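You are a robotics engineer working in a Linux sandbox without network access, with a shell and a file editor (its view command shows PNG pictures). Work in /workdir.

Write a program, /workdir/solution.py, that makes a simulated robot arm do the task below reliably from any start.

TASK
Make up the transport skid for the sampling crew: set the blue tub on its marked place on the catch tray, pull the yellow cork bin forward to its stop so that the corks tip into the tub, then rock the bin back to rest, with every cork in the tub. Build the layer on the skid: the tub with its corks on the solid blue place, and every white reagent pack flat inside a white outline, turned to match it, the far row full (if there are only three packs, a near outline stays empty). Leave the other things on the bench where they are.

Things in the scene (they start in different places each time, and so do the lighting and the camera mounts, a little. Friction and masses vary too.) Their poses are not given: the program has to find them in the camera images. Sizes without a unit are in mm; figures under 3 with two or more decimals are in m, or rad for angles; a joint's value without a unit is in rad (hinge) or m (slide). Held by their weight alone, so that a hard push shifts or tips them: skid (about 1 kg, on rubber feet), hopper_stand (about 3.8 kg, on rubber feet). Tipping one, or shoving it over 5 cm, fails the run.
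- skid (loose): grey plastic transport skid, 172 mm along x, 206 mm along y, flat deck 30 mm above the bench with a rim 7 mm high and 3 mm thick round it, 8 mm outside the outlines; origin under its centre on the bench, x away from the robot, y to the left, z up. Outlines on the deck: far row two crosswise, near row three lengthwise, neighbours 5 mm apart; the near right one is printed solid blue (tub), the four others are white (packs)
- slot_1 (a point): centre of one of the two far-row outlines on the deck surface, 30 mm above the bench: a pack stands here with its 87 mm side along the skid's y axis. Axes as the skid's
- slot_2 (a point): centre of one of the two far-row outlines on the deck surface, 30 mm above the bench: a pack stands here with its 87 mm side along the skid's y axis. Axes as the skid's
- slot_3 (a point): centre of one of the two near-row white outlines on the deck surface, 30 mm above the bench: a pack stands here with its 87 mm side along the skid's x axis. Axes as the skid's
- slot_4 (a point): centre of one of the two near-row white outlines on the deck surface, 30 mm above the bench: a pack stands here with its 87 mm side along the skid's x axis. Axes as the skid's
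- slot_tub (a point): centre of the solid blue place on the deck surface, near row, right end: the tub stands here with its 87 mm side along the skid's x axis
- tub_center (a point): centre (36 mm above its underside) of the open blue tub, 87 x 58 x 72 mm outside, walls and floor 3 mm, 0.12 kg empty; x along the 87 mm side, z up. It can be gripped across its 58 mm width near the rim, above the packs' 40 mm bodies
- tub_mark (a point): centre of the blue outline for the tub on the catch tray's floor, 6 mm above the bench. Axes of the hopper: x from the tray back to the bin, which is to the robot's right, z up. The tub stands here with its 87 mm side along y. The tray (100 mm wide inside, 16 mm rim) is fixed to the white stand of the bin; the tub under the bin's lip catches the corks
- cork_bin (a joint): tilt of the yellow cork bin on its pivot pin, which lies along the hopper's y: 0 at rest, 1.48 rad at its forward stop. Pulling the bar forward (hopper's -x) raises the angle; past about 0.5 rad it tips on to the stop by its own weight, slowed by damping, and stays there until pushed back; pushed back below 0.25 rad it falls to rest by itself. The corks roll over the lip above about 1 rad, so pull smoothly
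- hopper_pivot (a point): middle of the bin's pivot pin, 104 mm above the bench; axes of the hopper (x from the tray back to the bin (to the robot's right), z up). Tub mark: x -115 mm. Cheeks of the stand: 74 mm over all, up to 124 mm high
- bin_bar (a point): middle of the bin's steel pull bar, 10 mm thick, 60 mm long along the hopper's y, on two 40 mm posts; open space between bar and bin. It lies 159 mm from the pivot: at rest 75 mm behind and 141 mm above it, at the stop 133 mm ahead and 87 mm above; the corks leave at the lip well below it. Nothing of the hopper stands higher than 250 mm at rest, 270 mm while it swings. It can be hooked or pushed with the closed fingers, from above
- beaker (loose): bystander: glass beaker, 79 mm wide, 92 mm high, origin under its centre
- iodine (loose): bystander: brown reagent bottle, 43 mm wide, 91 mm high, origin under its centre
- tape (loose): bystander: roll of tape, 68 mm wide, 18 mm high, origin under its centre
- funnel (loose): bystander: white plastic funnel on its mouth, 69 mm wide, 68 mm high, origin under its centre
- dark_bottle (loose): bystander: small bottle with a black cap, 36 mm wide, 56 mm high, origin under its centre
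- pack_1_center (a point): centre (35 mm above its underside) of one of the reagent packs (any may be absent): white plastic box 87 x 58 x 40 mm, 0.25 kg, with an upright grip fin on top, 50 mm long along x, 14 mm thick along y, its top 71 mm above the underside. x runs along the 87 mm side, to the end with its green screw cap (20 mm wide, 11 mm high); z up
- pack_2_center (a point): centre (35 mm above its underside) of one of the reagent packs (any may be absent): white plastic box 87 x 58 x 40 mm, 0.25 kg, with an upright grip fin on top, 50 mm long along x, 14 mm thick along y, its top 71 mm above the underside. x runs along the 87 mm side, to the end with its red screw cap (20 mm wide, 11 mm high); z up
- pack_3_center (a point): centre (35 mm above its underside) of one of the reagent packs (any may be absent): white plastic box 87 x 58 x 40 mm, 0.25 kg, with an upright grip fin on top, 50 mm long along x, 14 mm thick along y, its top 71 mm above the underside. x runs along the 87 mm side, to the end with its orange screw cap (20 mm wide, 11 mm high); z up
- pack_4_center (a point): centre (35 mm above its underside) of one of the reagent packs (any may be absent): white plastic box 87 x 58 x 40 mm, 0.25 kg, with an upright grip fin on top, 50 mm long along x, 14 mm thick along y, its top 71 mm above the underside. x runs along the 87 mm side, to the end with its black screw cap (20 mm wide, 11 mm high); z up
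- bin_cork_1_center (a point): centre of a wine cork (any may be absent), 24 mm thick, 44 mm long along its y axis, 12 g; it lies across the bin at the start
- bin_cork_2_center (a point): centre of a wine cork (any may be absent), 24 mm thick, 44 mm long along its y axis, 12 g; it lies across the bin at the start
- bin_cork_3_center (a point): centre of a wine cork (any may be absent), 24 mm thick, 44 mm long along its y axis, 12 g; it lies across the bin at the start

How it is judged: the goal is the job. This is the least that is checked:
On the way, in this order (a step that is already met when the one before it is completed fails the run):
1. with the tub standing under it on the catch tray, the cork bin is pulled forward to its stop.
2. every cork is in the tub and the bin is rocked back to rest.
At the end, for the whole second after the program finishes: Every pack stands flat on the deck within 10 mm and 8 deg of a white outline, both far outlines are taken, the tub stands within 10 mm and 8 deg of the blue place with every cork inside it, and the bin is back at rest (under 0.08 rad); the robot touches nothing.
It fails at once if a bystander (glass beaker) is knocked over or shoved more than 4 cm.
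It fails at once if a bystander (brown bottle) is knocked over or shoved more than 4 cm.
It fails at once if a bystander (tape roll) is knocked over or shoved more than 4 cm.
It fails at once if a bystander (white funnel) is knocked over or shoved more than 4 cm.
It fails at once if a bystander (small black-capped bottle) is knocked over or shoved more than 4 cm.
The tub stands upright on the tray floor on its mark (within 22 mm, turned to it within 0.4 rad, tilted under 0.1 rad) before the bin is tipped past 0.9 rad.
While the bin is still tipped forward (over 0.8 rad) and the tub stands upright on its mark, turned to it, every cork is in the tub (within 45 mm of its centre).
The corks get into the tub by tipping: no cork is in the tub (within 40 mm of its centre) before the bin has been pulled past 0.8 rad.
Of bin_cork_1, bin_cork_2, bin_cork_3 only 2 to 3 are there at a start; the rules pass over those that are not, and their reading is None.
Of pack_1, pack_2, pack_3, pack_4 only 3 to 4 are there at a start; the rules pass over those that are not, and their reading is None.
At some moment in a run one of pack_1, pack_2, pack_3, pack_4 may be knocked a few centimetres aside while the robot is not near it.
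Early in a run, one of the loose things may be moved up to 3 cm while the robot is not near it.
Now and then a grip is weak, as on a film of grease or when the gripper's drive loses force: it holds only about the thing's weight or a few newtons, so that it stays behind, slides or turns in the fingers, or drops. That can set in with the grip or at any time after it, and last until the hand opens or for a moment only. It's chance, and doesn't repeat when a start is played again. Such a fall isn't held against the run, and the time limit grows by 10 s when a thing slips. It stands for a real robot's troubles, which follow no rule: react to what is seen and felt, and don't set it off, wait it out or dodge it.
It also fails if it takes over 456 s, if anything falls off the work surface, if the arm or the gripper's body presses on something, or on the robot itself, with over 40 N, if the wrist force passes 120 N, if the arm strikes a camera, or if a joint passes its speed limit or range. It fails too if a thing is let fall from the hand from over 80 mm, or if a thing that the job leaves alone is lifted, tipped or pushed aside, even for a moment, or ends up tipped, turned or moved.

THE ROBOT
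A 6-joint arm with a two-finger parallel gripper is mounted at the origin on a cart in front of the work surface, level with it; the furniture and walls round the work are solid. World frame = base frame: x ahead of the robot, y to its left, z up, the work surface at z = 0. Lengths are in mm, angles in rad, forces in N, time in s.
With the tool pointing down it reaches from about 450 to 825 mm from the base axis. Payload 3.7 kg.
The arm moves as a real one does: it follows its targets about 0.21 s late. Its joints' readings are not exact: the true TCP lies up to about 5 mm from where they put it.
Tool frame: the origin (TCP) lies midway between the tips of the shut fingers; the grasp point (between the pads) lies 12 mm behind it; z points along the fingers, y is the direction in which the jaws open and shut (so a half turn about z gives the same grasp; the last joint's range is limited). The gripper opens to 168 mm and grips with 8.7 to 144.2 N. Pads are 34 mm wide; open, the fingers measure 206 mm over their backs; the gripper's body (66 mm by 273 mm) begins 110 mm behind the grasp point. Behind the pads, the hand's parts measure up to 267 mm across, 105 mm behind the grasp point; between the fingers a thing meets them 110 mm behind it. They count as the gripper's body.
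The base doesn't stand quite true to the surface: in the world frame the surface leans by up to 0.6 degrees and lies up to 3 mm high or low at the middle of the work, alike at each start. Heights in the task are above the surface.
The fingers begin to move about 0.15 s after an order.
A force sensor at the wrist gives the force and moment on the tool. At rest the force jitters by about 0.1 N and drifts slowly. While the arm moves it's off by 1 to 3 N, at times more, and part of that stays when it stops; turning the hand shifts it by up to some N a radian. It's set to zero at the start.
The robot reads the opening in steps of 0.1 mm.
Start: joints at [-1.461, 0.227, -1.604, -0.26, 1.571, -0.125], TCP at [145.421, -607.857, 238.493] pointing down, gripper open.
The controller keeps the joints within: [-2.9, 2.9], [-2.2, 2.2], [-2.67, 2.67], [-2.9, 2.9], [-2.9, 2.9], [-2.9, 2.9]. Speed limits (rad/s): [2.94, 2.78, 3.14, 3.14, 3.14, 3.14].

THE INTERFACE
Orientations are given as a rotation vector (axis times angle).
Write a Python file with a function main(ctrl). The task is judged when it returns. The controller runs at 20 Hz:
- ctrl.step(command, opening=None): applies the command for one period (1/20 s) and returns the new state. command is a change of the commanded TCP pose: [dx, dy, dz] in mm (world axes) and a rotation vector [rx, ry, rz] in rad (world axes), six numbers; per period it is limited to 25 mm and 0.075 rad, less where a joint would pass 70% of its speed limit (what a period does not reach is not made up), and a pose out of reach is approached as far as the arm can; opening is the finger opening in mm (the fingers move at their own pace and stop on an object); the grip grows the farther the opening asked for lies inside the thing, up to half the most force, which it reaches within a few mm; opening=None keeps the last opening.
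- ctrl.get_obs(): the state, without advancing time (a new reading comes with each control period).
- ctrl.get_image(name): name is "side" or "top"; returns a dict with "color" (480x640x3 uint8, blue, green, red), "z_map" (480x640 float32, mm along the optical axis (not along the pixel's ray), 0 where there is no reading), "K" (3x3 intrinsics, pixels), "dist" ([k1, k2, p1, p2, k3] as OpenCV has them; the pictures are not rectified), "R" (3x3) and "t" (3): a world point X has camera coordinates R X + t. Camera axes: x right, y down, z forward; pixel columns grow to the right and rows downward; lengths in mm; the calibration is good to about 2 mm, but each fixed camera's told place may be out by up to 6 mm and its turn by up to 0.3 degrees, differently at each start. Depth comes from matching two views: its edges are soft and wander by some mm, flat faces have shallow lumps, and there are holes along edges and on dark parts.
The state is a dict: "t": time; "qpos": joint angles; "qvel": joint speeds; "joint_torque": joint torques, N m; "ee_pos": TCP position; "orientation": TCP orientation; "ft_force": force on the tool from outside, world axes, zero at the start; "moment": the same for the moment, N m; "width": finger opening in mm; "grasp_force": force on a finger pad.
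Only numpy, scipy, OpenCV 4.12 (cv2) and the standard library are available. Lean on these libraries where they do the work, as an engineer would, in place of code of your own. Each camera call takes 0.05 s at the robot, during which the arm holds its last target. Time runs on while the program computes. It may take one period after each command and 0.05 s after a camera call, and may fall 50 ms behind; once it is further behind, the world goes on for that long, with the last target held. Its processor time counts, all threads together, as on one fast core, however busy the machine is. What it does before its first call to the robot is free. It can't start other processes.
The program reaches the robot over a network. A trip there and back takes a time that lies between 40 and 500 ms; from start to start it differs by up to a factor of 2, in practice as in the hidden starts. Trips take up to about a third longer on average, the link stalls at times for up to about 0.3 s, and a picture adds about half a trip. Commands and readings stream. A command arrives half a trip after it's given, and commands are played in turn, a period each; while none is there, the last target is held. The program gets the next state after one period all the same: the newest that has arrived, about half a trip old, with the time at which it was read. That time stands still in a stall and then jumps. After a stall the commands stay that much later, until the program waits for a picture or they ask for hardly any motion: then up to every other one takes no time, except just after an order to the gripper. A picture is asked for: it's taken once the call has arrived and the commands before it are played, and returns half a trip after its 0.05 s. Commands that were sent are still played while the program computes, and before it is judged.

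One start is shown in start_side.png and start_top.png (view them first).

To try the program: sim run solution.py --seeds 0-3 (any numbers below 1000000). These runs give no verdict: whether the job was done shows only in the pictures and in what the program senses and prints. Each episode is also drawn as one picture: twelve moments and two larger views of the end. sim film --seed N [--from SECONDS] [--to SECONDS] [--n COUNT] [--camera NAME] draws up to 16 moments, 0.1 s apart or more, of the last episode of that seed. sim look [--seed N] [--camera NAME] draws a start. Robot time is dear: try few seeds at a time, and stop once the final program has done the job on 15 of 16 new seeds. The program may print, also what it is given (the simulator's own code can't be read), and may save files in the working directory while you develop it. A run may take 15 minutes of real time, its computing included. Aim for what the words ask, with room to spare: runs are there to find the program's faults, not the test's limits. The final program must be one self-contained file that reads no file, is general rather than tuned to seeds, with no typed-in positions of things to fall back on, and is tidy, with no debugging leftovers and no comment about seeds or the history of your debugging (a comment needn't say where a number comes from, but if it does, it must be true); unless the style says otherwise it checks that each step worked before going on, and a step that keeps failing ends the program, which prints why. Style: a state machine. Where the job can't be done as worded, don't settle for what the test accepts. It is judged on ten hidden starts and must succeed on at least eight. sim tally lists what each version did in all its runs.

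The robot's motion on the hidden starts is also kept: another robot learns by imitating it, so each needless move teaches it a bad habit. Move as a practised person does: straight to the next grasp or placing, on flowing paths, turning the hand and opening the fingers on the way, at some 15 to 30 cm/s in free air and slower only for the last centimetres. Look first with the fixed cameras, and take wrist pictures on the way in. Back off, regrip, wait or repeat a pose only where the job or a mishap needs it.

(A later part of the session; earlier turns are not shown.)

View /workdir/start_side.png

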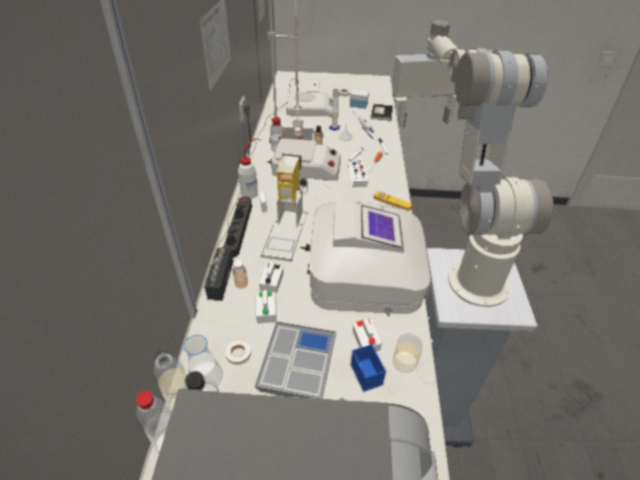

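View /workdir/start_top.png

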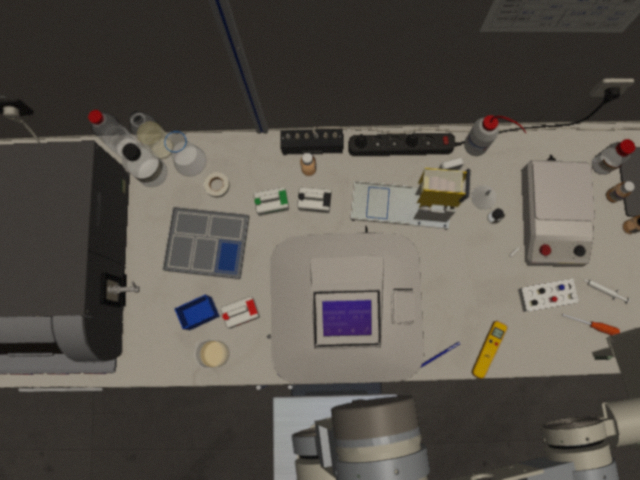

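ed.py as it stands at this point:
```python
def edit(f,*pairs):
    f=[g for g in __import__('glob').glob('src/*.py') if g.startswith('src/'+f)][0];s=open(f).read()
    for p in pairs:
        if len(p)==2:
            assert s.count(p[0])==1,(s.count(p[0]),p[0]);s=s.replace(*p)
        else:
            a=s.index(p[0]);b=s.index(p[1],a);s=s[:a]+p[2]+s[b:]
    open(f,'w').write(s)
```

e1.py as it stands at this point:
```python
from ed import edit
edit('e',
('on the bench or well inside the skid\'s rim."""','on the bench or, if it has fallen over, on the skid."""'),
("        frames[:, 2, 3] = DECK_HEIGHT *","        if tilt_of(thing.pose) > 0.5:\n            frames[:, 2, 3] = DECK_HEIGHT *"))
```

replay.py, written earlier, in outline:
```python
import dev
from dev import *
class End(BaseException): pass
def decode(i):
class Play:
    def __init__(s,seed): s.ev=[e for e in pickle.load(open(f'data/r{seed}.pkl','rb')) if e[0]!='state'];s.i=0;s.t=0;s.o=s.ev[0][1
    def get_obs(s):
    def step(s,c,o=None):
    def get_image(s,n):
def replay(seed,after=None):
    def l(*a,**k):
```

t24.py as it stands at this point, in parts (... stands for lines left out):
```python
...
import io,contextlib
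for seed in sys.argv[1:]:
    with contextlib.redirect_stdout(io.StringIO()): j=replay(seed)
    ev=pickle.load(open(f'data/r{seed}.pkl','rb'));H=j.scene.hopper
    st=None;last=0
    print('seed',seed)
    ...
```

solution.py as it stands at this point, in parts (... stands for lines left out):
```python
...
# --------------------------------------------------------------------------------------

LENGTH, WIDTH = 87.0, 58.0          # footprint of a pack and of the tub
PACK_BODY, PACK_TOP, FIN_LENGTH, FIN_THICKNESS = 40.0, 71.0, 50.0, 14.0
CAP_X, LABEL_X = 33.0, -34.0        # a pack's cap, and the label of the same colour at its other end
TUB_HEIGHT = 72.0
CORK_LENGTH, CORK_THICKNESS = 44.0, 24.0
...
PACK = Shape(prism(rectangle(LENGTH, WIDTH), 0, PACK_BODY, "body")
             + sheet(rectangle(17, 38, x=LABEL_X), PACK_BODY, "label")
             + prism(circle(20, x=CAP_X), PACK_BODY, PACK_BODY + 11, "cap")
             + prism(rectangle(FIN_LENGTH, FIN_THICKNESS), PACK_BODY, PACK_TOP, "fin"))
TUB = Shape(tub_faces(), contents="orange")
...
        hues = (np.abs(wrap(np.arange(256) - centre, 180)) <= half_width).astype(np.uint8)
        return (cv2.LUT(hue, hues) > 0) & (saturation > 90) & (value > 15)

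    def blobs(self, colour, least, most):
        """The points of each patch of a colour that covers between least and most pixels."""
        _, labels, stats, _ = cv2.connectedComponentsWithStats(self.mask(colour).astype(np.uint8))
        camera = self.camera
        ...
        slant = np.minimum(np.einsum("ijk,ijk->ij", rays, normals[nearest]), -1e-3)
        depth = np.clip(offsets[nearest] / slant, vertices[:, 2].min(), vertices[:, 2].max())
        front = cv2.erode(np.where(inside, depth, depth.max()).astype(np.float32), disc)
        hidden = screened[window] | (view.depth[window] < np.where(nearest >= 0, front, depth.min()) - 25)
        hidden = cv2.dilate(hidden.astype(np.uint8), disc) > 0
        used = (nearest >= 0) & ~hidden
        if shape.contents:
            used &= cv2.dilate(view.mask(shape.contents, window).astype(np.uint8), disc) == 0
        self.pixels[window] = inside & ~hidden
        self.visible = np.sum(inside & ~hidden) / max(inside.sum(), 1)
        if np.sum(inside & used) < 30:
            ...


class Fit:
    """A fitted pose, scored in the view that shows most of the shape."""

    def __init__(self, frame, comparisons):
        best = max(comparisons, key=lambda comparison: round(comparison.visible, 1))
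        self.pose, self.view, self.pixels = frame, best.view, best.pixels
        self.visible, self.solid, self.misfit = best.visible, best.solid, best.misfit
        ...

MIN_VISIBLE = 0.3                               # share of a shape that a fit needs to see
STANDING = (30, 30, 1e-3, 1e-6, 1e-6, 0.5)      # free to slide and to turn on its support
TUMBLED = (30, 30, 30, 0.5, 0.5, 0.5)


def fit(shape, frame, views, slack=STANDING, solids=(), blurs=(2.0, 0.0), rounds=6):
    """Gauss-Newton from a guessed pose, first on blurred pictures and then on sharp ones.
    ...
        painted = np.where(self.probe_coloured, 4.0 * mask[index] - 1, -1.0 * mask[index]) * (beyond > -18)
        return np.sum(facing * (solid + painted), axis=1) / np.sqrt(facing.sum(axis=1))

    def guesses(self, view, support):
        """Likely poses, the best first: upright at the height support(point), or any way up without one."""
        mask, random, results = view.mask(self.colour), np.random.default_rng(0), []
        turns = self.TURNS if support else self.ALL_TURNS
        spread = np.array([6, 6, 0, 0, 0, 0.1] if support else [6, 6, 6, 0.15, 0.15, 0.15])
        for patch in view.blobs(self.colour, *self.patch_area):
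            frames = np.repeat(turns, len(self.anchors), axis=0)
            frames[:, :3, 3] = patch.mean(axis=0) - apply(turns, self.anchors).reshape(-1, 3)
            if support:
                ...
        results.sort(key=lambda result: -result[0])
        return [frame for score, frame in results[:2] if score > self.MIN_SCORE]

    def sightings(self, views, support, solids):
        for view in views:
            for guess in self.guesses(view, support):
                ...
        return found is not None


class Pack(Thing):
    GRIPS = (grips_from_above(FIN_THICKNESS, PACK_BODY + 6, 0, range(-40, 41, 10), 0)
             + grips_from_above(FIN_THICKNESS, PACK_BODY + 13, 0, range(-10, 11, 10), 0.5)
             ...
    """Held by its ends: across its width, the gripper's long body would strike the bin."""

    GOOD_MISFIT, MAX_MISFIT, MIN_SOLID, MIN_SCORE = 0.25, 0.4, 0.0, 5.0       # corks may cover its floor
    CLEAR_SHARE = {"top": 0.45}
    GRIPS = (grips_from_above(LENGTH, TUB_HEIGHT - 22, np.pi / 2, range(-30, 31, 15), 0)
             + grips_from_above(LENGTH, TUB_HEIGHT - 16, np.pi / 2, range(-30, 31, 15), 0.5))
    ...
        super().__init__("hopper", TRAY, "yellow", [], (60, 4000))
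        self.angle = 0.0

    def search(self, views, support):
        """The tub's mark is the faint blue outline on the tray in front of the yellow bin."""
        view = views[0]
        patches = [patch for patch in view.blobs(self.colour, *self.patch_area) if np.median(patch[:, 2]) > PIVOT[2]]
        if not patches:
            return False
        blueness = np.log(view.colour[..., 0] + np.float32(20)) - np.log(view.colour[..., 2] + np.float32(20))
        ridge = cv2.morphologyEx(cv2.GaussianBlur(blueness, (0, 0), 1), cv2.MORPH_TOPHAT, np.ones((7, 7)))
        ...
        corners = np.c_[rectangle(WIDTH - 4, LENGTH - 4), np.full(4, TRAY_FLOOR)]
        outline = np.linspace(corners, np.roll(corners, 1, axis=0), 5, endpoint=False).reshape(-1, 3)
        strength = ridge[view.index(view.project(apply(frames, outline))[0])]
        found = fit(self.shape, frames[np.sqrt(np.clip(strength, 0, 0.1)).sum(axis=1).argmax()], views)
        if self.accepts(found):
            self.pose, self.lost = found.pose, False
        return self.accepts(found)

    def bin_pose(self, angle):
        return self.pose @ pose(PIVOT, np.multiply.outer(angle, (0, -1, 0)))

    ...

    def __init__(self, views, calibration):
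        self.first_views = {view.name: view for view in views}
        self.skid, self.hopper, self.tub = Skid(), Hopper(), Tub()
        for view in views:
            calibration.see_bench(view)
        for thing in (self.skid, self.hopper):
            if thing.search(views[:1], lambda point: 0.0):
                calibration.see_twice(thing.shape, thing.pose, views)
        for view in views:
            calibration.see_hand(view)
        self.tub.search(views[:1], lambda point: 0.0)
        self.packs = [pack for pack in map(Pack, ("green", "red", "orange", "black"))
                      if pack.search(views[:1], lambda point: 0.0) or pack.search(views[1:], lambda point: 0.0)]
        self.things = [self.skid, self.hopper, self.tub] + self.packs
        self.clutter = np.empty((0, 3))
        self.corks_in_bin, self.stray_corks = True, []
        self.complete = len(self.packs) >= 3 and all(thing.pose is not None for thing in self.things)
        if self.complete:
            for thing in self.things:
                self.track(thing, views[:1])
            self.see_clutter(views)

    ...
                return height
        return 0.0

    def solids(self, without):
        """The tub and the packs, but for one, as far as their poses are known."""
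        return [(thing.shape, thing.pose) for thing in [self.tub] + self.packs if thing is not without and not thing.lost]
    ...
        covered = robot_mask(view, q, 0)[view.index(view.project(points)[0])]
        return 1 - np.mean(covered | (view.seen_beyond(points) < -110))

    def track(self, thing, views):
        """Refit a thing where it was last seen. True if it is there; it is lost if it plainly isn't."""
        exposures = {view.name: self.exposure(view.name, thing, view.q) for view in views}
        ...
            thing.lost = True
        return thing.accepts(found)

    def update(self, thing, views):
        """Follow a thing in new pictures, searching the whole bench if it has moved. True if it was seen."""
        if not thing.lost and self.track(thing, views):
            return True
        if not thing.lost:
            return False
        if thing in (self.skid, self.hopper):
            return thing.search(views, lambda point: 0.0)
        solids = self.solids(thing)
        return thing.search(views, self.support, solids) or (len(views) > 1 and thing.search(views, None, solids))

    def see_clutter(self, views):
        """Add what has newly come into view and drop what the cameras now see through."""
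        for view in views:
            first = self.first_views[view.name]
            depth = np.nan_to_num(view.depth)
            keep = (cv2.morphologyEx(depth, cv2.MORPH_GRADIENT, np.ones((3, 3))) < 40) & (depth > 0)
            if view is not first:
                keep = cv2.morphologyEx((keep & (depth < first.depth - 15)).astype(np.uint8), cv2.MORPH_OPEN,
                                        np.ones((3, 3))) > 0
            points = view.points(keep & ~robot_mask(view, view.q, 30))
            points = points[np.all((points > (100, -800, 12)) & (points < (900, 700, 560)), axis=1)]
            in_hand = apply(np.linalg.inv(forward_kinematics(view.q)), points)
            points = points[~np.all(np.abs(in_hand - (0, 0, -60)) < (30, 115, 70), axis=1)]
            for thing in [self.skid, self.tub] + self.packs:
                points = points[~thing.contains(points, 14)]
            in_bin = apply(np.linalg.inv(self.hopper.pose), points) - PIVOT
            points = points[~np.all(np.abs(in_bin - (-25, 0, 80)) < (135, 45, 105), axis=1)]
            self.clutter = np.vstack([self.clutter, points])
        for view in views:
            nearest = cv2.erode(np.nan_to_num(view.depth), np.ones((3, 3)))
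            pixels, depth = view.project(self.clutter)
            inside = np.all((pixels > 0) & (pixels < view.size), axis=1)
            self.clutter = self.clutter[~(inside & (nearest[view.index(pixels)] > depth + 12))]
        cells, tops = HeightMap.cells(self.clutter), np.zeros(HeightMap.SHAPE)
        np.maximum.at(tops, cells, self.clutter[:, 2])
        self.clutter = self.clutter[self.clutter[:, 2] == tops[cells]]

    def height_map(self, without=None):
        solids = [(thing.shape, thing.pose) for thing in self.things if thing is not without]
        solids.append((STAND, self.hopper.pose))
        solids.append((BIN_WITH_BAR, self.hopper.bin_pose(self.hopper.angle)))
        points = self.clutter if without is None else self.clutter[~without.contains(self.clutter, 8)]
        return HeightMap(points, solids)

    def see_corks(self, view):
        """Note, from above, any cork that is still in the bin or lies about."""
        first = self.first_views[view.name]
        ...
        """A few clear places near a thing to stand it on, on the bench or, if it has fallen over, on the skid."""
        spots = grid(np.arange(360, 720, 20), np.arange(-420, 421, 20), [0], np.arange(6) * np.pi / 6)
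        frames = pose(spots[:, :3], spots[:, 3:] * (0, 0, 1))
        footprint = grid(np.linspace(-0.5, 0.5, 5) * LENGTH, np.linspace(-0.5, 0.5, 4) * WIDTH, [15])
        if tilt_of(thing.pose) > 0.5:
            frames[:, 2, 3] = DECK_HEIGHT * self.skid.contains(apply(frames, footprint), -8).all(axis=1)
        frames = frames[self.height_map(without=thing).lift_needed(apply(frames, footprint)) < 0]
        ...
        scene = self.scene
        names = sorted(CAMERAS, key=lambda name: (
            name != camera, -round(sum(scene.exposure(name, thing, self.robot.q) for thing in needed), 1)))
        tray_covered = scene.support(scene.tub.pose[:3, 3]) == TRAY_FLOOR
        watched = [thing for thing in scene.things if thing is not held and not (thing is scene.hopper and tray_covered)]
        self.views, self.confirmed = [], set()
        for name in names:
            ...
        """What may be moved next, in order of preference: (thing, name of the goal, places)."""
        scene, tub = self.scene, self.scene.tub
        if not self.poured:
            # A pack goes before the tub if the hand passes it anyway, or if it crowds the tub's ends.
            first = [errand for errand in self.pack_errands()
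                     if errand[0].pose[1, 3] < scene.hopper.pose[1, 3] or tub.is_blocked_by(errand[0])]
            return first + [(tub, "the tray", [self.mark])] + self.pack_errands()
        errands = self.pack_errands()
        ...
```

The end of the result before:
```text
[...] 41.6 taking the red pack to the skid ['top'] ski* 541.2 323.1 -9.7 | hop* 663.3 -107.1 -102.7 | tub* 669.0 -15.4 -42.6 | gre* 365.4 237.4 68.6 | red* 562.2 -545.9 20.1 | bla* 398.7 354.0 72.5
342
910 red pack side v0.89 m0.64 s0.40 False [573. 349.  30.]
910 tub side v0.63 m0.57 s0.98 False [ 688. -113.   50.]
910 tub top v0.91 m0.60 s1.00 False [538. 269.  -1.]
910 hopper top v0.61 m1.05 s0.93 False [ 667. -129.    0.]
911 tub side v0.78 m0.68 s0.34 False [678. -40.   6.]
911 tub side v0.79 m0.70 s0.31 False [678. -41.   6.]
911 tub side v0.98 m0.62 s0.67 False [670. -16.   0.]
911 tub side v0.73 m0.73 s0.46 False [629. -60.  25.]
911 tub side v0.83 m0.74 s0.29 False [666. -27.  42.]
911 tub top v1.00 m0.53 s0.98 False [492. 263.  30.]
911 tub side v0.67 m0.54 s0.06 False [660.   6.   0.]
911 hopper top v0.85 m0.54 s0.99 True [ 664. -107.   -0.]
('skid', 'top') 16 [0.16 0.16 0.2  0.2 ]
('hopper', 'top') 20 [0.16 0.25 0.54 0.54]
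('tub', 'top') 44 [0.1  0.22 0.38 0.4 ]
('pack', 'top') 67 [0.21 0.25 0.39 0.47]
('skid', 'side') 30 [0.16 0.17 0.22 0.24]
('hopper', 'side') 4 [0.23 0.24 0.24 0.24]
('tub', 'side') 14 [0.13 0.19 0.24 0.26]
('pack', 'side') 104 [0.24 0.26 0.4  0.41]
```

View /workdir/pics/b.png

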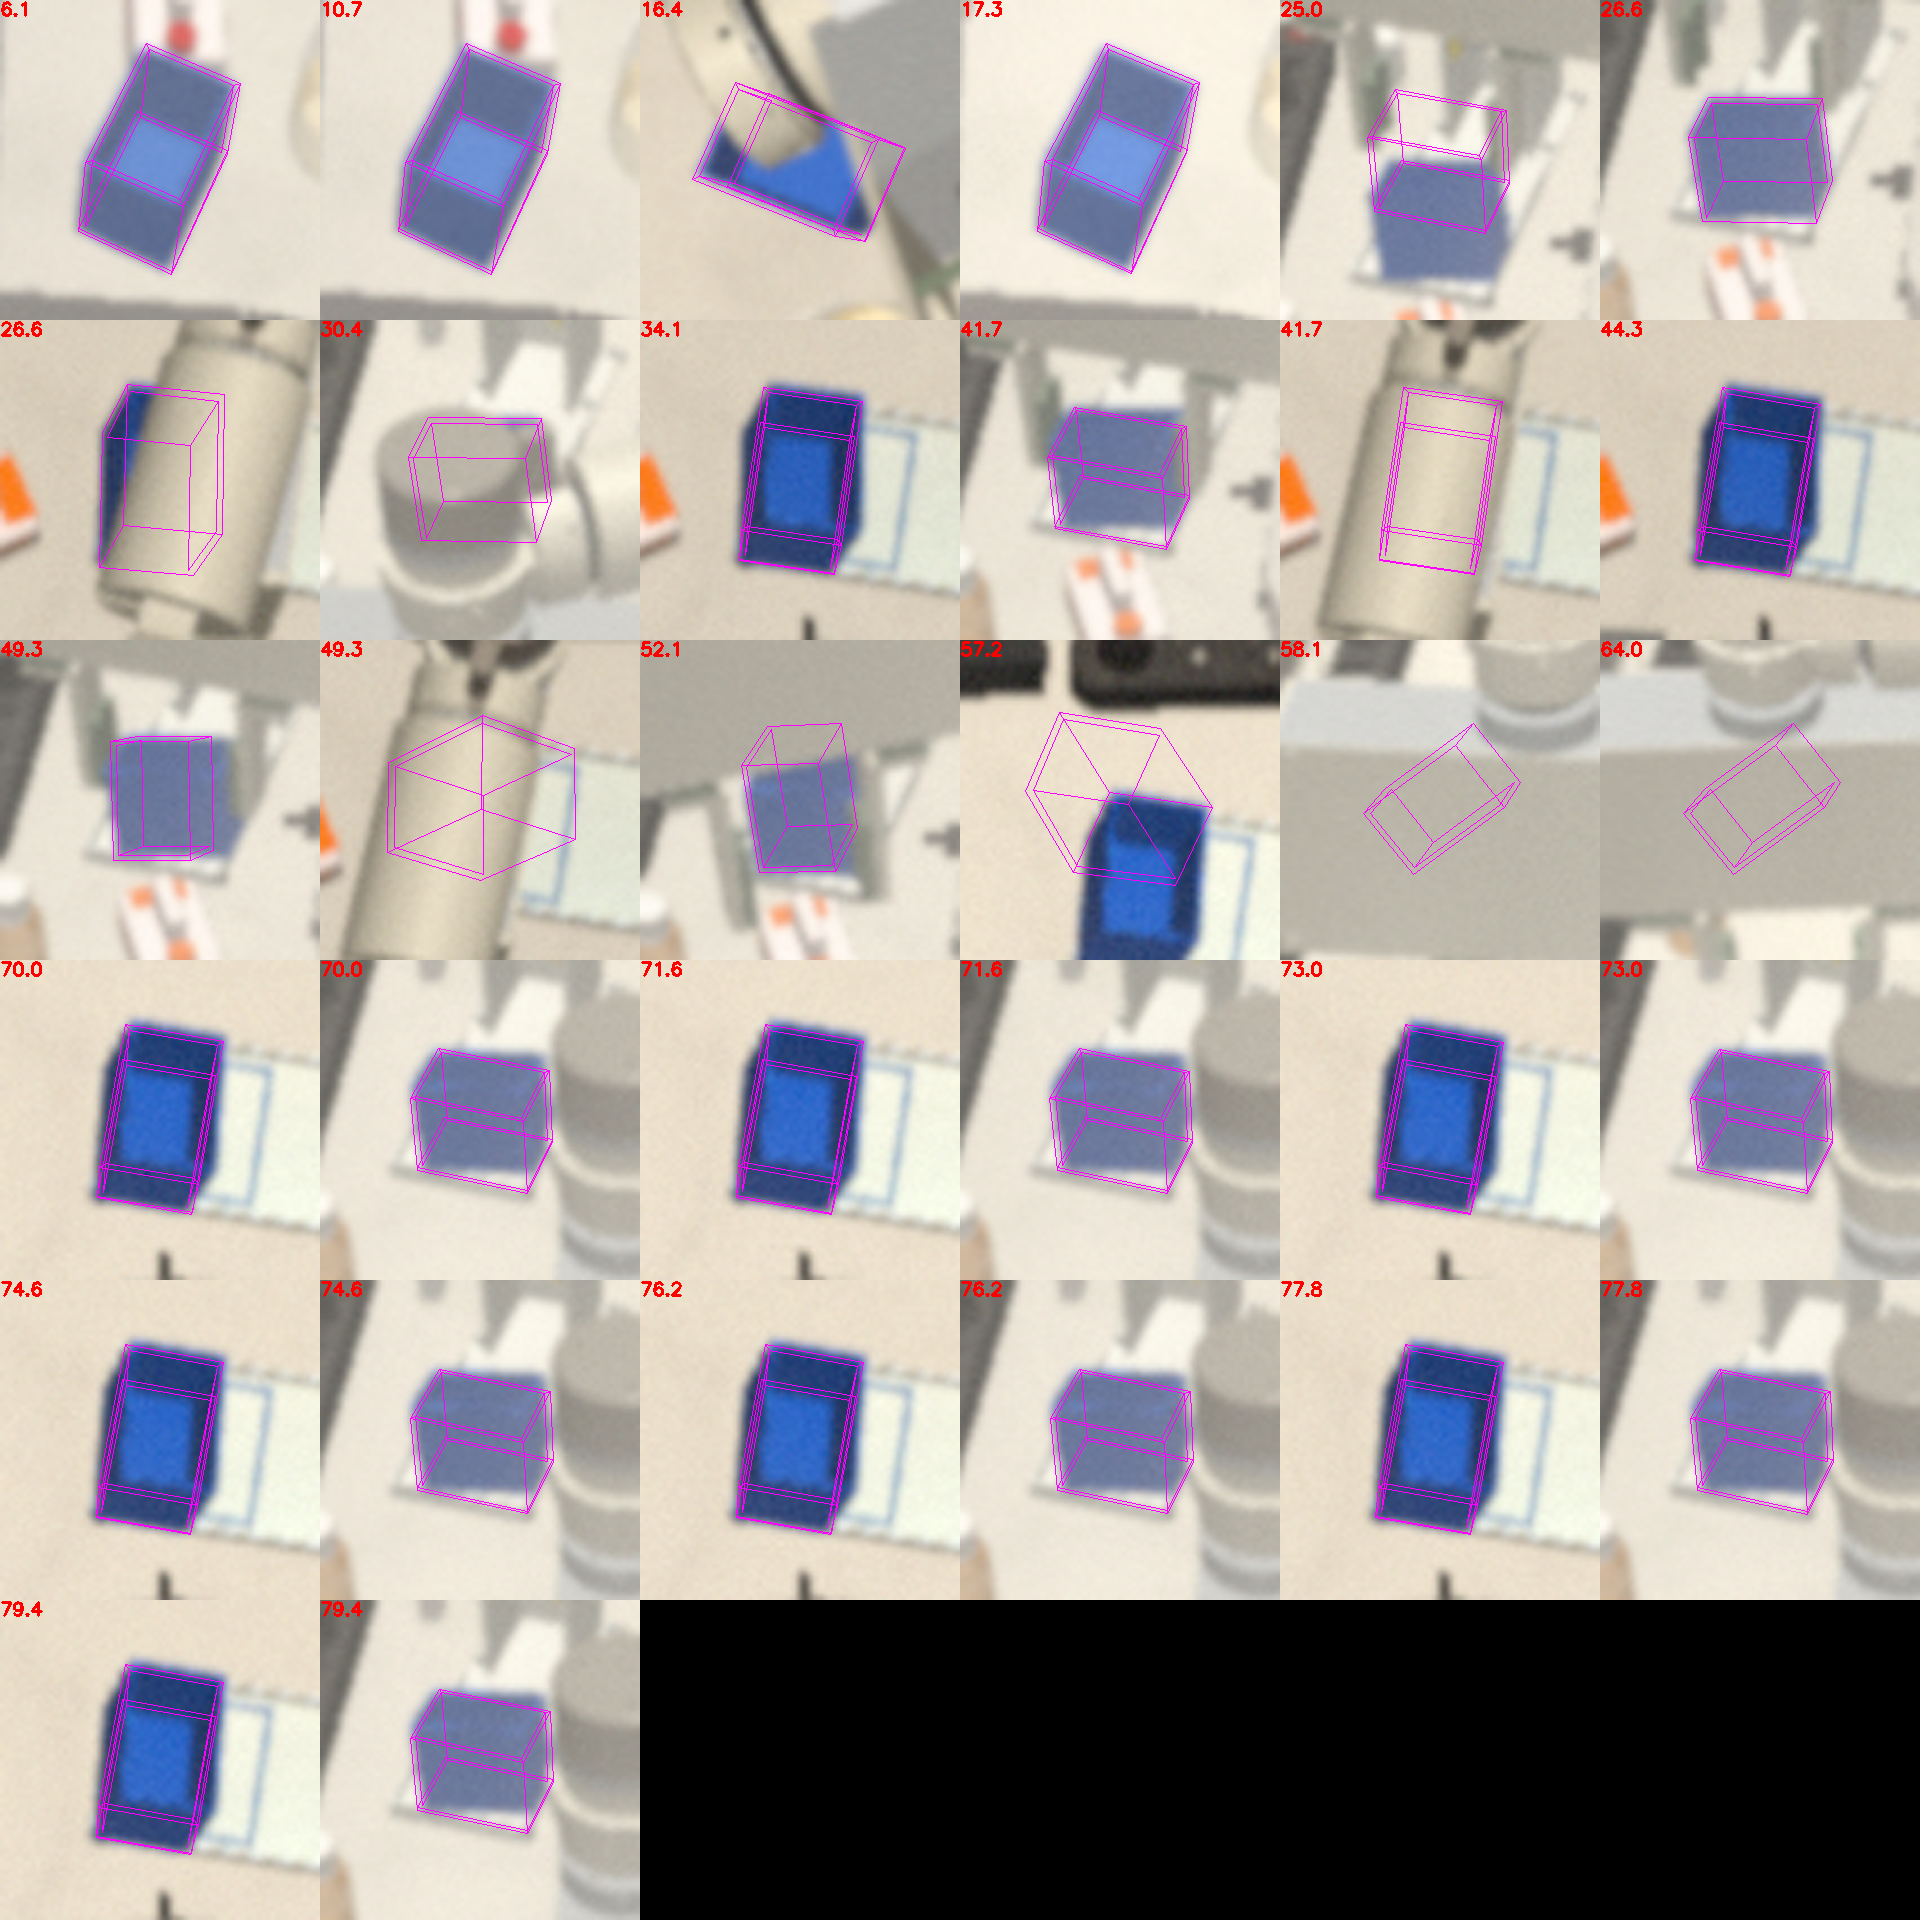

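```bash
cd /workdir && cat > e1.py <<'E'
from ed import edit
edit('c',
("        hidden = screened[window] |","        self.pixels[window]",'''        hidden = view.depth[window] < np.where(nearest >= 0, front, depth.min()) - 25
        used = nearest >= 0
        if shape.contents:
            contents = cv2.dilate(view.mask(shape.contents, window).astype(np.uint8), disc) > 0
            hidden, used = hidden & ~contents, used & ~contents
        hidden = cv2.dilate((hidden | screened[window]).astype(np.uint8), disc) > 0
        used &= ~hidden
'''),
('"""A fitted pose, scored in the view that shows most of the shape."""','"""A fitted pose, scored in the top view unless another shows much more of the shape."""'),
("key=lambda comparison: round(comparison.visible, 1))",'key=lambda comparison: comparison.visible + 0.3 * (comparison.view.name == "top"))'),
("TUMBLED = (30, 30, 30, 0.5, 0.5, 0.5)\n","TUMBLED = (30, 30, 30, 0.5, 0.5, 0.5)\nUNMOVED = (1, 1, 1, 0.02, 0.02, 0.02)\n"),
('''    def blobs(self, colour, least, most):
''','''    def blobs(self, colour, least, most):
'''))
edit('d',
("    def guesses(self, view, support):","    def guesses(self, view, patches, support):"),
("        for patch in view.blobs(self.colour, *self.patch_area):\n            frames","        for patch in patches:\n            frames"),
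("    def sightings(self","class Pack(",'''    def patches(self, view):
        return list(view.blobs(self.colour, *self.patch_area))

    def sightings(self, guesses, views, slack=STANDING, solids=()):
        return filter(self.accepts, (fit(self.shape, guess, views, slack, solids) for guess in guesses))

    def search(self, view):
        """Find it standing on the bench."""
        found = next(self.sightings(self.guesses(view, self.patches(view), lambda point: 0.0), [view]), None)
        if found:
            self.pose, self.lost = found.pose, False
        return found is not None


'''),
("    def search(self, views, support):\n","    def guesses(self, view, patches, support):\n"),
("        view = views[0]\n        patches = [patch for patch in view.blobs(self.colour, *self.patch_area) if","        patches = [patch for patch in patches if"),
("        if not patches:\n            return False","        if not patches:\n            return []"),
("        found = fit(self.shape, frames[np.sqrt","    def bin_pose","        return [frames[np.sqrt(np.clip(strength, 0, 0.1)).sum(axis=1).argmax()]]\n\n"),
('{"top": 0.45}','{"top": 0.6}'))
edit('e',
("        self.skid, self.hopper, self.tub = Skid","        top, side = views\n        self.skid, self.hopper, self.tub = Skid"),
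("if thing.search(views[:1], lambda point: 0.0):","if thing.search(top):"),
("self.tub.search(views[:1], lambda point: 0.0)","self.tub.search(top)"),
("if pack.search(views[:1], lambda point: 0.0) or pack.search(views[1:], lambda point: 0.0)]","if pack.search(top) or pack.search(side)]"),
("            for thing in self.things:\n                self.track(thing, views[:1])","            self.first_poses = {thing: thing.pose for thing in self.things}\n            for thing in self.things:\n                self.update(thing, [top])"),
("    def solids(self, without):",'''    def rests_flat(self, frame):
        """Whether a pack or the tub could stand level at this pose, clear of the skid's and the tray's edges."""
        footprint = apply(frame, FOOTPRINT) * (1, 1, 0) + (0, 0, 10)
        return all(base.contains(footprint, 1).all() or not base.contains(footprint, -3).any()
                   for base in (self.skid, self.hopper))

    def solids(self, without):'''),
("    def track(self, thing, views):","    def see_clutter",'''    def update(self, thing, views):
        """Refit a thing where it was last seen, and search for it if it plainly isn't there. True if it was seen."""
        exposures = {view.name: self.exposure(view.name, thing, view.q) for view in views}
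        open_views = [view for view in views if exposures[view.name] > 0.5]
        if open_views:
            found = fit(thing.shape, thing.pose, open_views, STANDING if tilt_of(thing.pose) < 1e-3 else UNMOVED,
                        self.solids(thing), blurs=(1.5, 0.0))
            moved = np.linalg.norm(twist_between(thing.pose, found.pose) * (1, 1, 1, 25, 25, 25)) > 6
            if thing in (self.skid, self.hopper):
                if thing.accepts(found) and thing.seen_clearly(found):
                    thing.pose = found.pose
                return thing.accepts(found) or (found.visible > 0.6 and thing.search(found.view))
            if thing.accepts(found) and not moved and not thing.lost:
                if thing.seen_clearly(found):
                    thing.pose = found.pose
                    if found.misfit > thing.GOOD_MISFIT:
                        self.locate(thing, views)
                return True
            thing.lost |= thing.accepts(found) or found.visible > 0.7 or exposures.get("top", 0) > 0.95
        return thing.lost and self.locate(thing, views)

    def is_furnishing(self, patch, view, thing):
        """Whether a patch of the thing's colour has been there, on something else, from the start."""
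        first = self.first_views[view.name]
        same = first.mask(thing.colour)[first.index(first.project(patch)[0])] & ~(np.abs(first.seen_beyond(patch)) > 15)
        return same.mean() > 0.6 and np.linalg.norm(patch.mean(axis=0) - self.first_poses[thing][:3, 3]) > LENGTH

    def locate(self, thing, views):
        """Find a pack or the tub that has moved. Unless it plainly stands level, that takes a clear view from above."""
        solids = self.solids(thing)
        patches = {view: [patch for patch in thing.patches(view) if not self.is_furnishing(patch, view, thing)]
                   for view in views}
        guesses = [guess for view in views for guess in thing.guesses(view, patches[view], self.support)]
        if tilt_of(thing.pose) < 1e-3:
            guesses.append(thing.pose)
        level = [found for found in thing.sightings(guesses, views, STANDING, solids) if self.rests_flat(found.pose)]
        fits = [found for found in level if found.misfit < thing.GOOD_MISFIT and found.visible > 0.55]
        if not fits and any(view.name == "top" for view in views):
            guesses += [guess for view in views for guess in thing.guesses(view, patches[view], None)]
            fits = [found for found in level + list(thing.sightings(guesses, views, TUMBLED, solids))
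                    if found.view.name == "top" and thing.seen_clearly(found)]
        if fits:
            thing.pose, thing.lost = min(fits, key=lambda found: found.misfit + 0.04 * (found not in level)).pose, False
        return bool(fits)

'''),
("        footprint = grid(np.linspace(-0.5, 0.5, 5) * LENGTH, np.linspace(-0.5, 0.5, 4) * WIDTH, [15])\n","        footprint = FOOTPRINT + (0, 0, 15)\n"))
edit('b',("PACK_BODY, PACK_TOP,","FOOTPRINT = grid(np.linspace(-0.5, 0.5, 5) * LENGTH, np.linspace(-0.5, 0.5, 4) * WIDTH, [0])\nPACK_BODY, PACK_TOP,") if 0 else ("\nPACK_BODY, PACK_TOP, FIN","\nFOOTPRINT = grid(np.linspace(-0.5, 0.5, 5) * LENGTH, np.linspace(-0.5, 0.5, 4) * WIDTH, [0])\nPACK_BODY, PACK_TOP, FIN"))
edit('g',
("        tray_covered = scene.support(scene.tub.pose[:3, 3]) == TRAY_FLOOR\n","        tray_covered = scene.tub.lost or distance(scene.tub.pose, scene.hopper.pose) < 110\n"),
("            # A pack goes before the tub if the hand passes it anyway, or if it crowds the tub's ends.\n            first = [errand for errand in self.pack_errands()\n                     if errand[0].pose[1, 3] < scene.hopper.pose[1, 3] or tub.is_blocked_by(errand[0])]",
 "            # A pack goes before the tub if the hand is at it or passes it anyway, or if it crowds the tub's ends.\n            first = [(pack, *rest) for pack, *rest in self.pack_errands()\n                     if pack is self.approached or pack.pose[1, 3] < scene.hopper.pose[1, 3] or tub.is_blocked_by(pack)]"))
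E
python3 e1.py; cat > t28.py <<'E'
# offline: locate a dropped thing in chosen logged pictures
from replay import *
def pics(seed):
    ev=pickle.load(open(f'data/r{seed}.pkl','rb'));out=[]
    for i,e in enumerate(ev):
        if e[0]=='img': out.append((e[2],decode(e[1]),ev[i+1][1]))
    return out
ims=[]
for seed,name,guess,groups in [(910,'tub',(668,-125),[(25,),(26,26.6),(34.1,),(40.8,41.7),(44.3,),(48.4,49.3),(57.2,),(69.3,70)]),(910,'green',(517,331),[(70.8,71.6)]),
   (911,'tub',(664,-91),[(20.5,21.5),(24.3,),(27.6,),(34.4,),(37.1,34.4)]),(911,'red',(594,362),[(12.5,13.4),(20.5,),(21.5,),(20.5,21.5),(24.3,),(27.6,),(37.1,34.4)])]:
    P=pics(seed);cal=Calibration();V=[View(n,i,s,cal) for n,i,s in P];T=np.array([s['t'] for n,i,s in P]);sc=Scene(V[:2],cal)
    for v in V[2:8]: cal.see_hand(v)
    th=[t for t in sc.things if t.name.startswith(name)][0]
    for g in groups:
        vs=[V[np.abs(T-t).argmin()] for t in g];th.pose=level_pose(*guess,sc.support(guess),0);th.lost=True;t0=time.time()
        ok=sc.update(th,vs);dt=time.time()-t0;f=fit(th.shape,th.pose,vs,UNMOVED)
        print(seed,name,g,[v.name for v in vs],ok,th.pose[:3,3],'yaw %.0f'%np.degrees(yaw_of(th.pose)),th.pose[:3,2],'v%.2f m%.2f %.2fs'%(f.visible,f.misfit,dt))
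        if ok: ims+=[overlay(th.shape,th.pose,v,300,w=71) for v in vs]
sheetof(ims,6)
E
python3 t28.py
```

View /workdir/pics/a.png

```text
910 tub (25,) ['side'] False [ 668. -125.    6.] yaw 0 [0. 0. 1.] v0.30 m0.61 0.28s
910 tub (26, 26.6) ['side', 'top'] False [ 668. -125.    6.] yaw 0 [0. 0. 1.] v0.35 m0.68 1.01s
910 tub (34.1,) ['top'] True [660.72 -84.64  18.35] yaw -4 [ 0.08 -0.18  0.98] v1.00 m0.10 0.75s
910 tub (40.8, 41.7) ['side', 'top'] False [ 668. -125.    6.] yaw 0 [0. 0. 1.] v0.39 m0.86 0.93s
910 tub (44.3,) ['top'] True [665.37 -96.35   6.  ] yaw -6 [ 0. -0.  1.] v0.76 m0.25 0.35s
910 tub (48.4, 49.3) ['side', 'top'] False [ 668. -125.    6.] yaw 0 [0. 0. 1.] v0.41 m0.90 0.97s
910 tub (57.2,) ['top'] True [663.69 -93.03   6.  ] yaw -12 [-0. -0.  1.] v0.66 m0.23 0.36s
910 tub (69.3, 70) ['top', 'side'] True [663.64 -92.46   6.  ] yaw 170 [-0. -0.  1.] v0.68 m0.25 0.76s
910 green (70.8, 71.6) ['top', 'side'] False [517. 331.  30.] yaw 0 [0. 0. 1.] v0.26 m0.93 0.26s
911 tub (20.5, 21.5) ['side', 'top'] True [665.6  -36.57  15.86] yaw 135 [0.05 0.34 0.94] v0.72 m0.14 1.28s
911 tub (24.3,) ['top'] True [665.67 -36.08  14.59] yaw -45 [0.06 0.34 0.94] v0.98 m0.11 0.59s
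911 tub (27.6,) ['top'] True [664.98 -35.85  16.42] yaw -45 [0.06 0.33 0.94] v0.98 m0.11 0.66s
911 tub (34.4,) ['side'] False [664. -91.   6.] yaw 0 [0. 0. 1.] v0.09 m0.97 0.16s
911 tub (37.1, 34.4) ['top', 'side'] True [667.23 -36.14   8.3 ] yaw -45 [0.04 0.35 0.94] v0.94 m0.11 1.27s
911 red (12.5, 13.4) ['side', 'top'] False [594. 362.  30.] yaw 0 [0. 0. 1.] v0.59 m0.80 0.66s
911 red (20.5,) ['side'] False [594. 362.  30.] yaw 0 [0. 0. 1.] v1.00 m0.84 0.22s
911 red (21.5,) ['top'] True [641.96 322.48  29.12] yaw 85 [ 0.99 -0.09 -0.05] v0.99 m0.34 0.40s
911 red (20.5, 21.5) ['side', 'top'] True [644.01 322.09  27.84] yaw 84 [ 1.  -0.1 -0. ] v1.00 m0.39 0.83s
911 red (24.3,) ['top'] False [594. 362.  30.] yaw 0 [0. 0. 1.] v1.00 m0.69 0.40s
911 red (27.6,) ['top'] False [594. 362.  30.] yaw 0 [0. 0. 1.] v1.00 m0.69 0.49s
911 red (37.1, 34.4) ['top', 'side'] False [594. 362.  30.] yaw 0 [0. 0. 1.] v1.00 m0.70 0.85s
```

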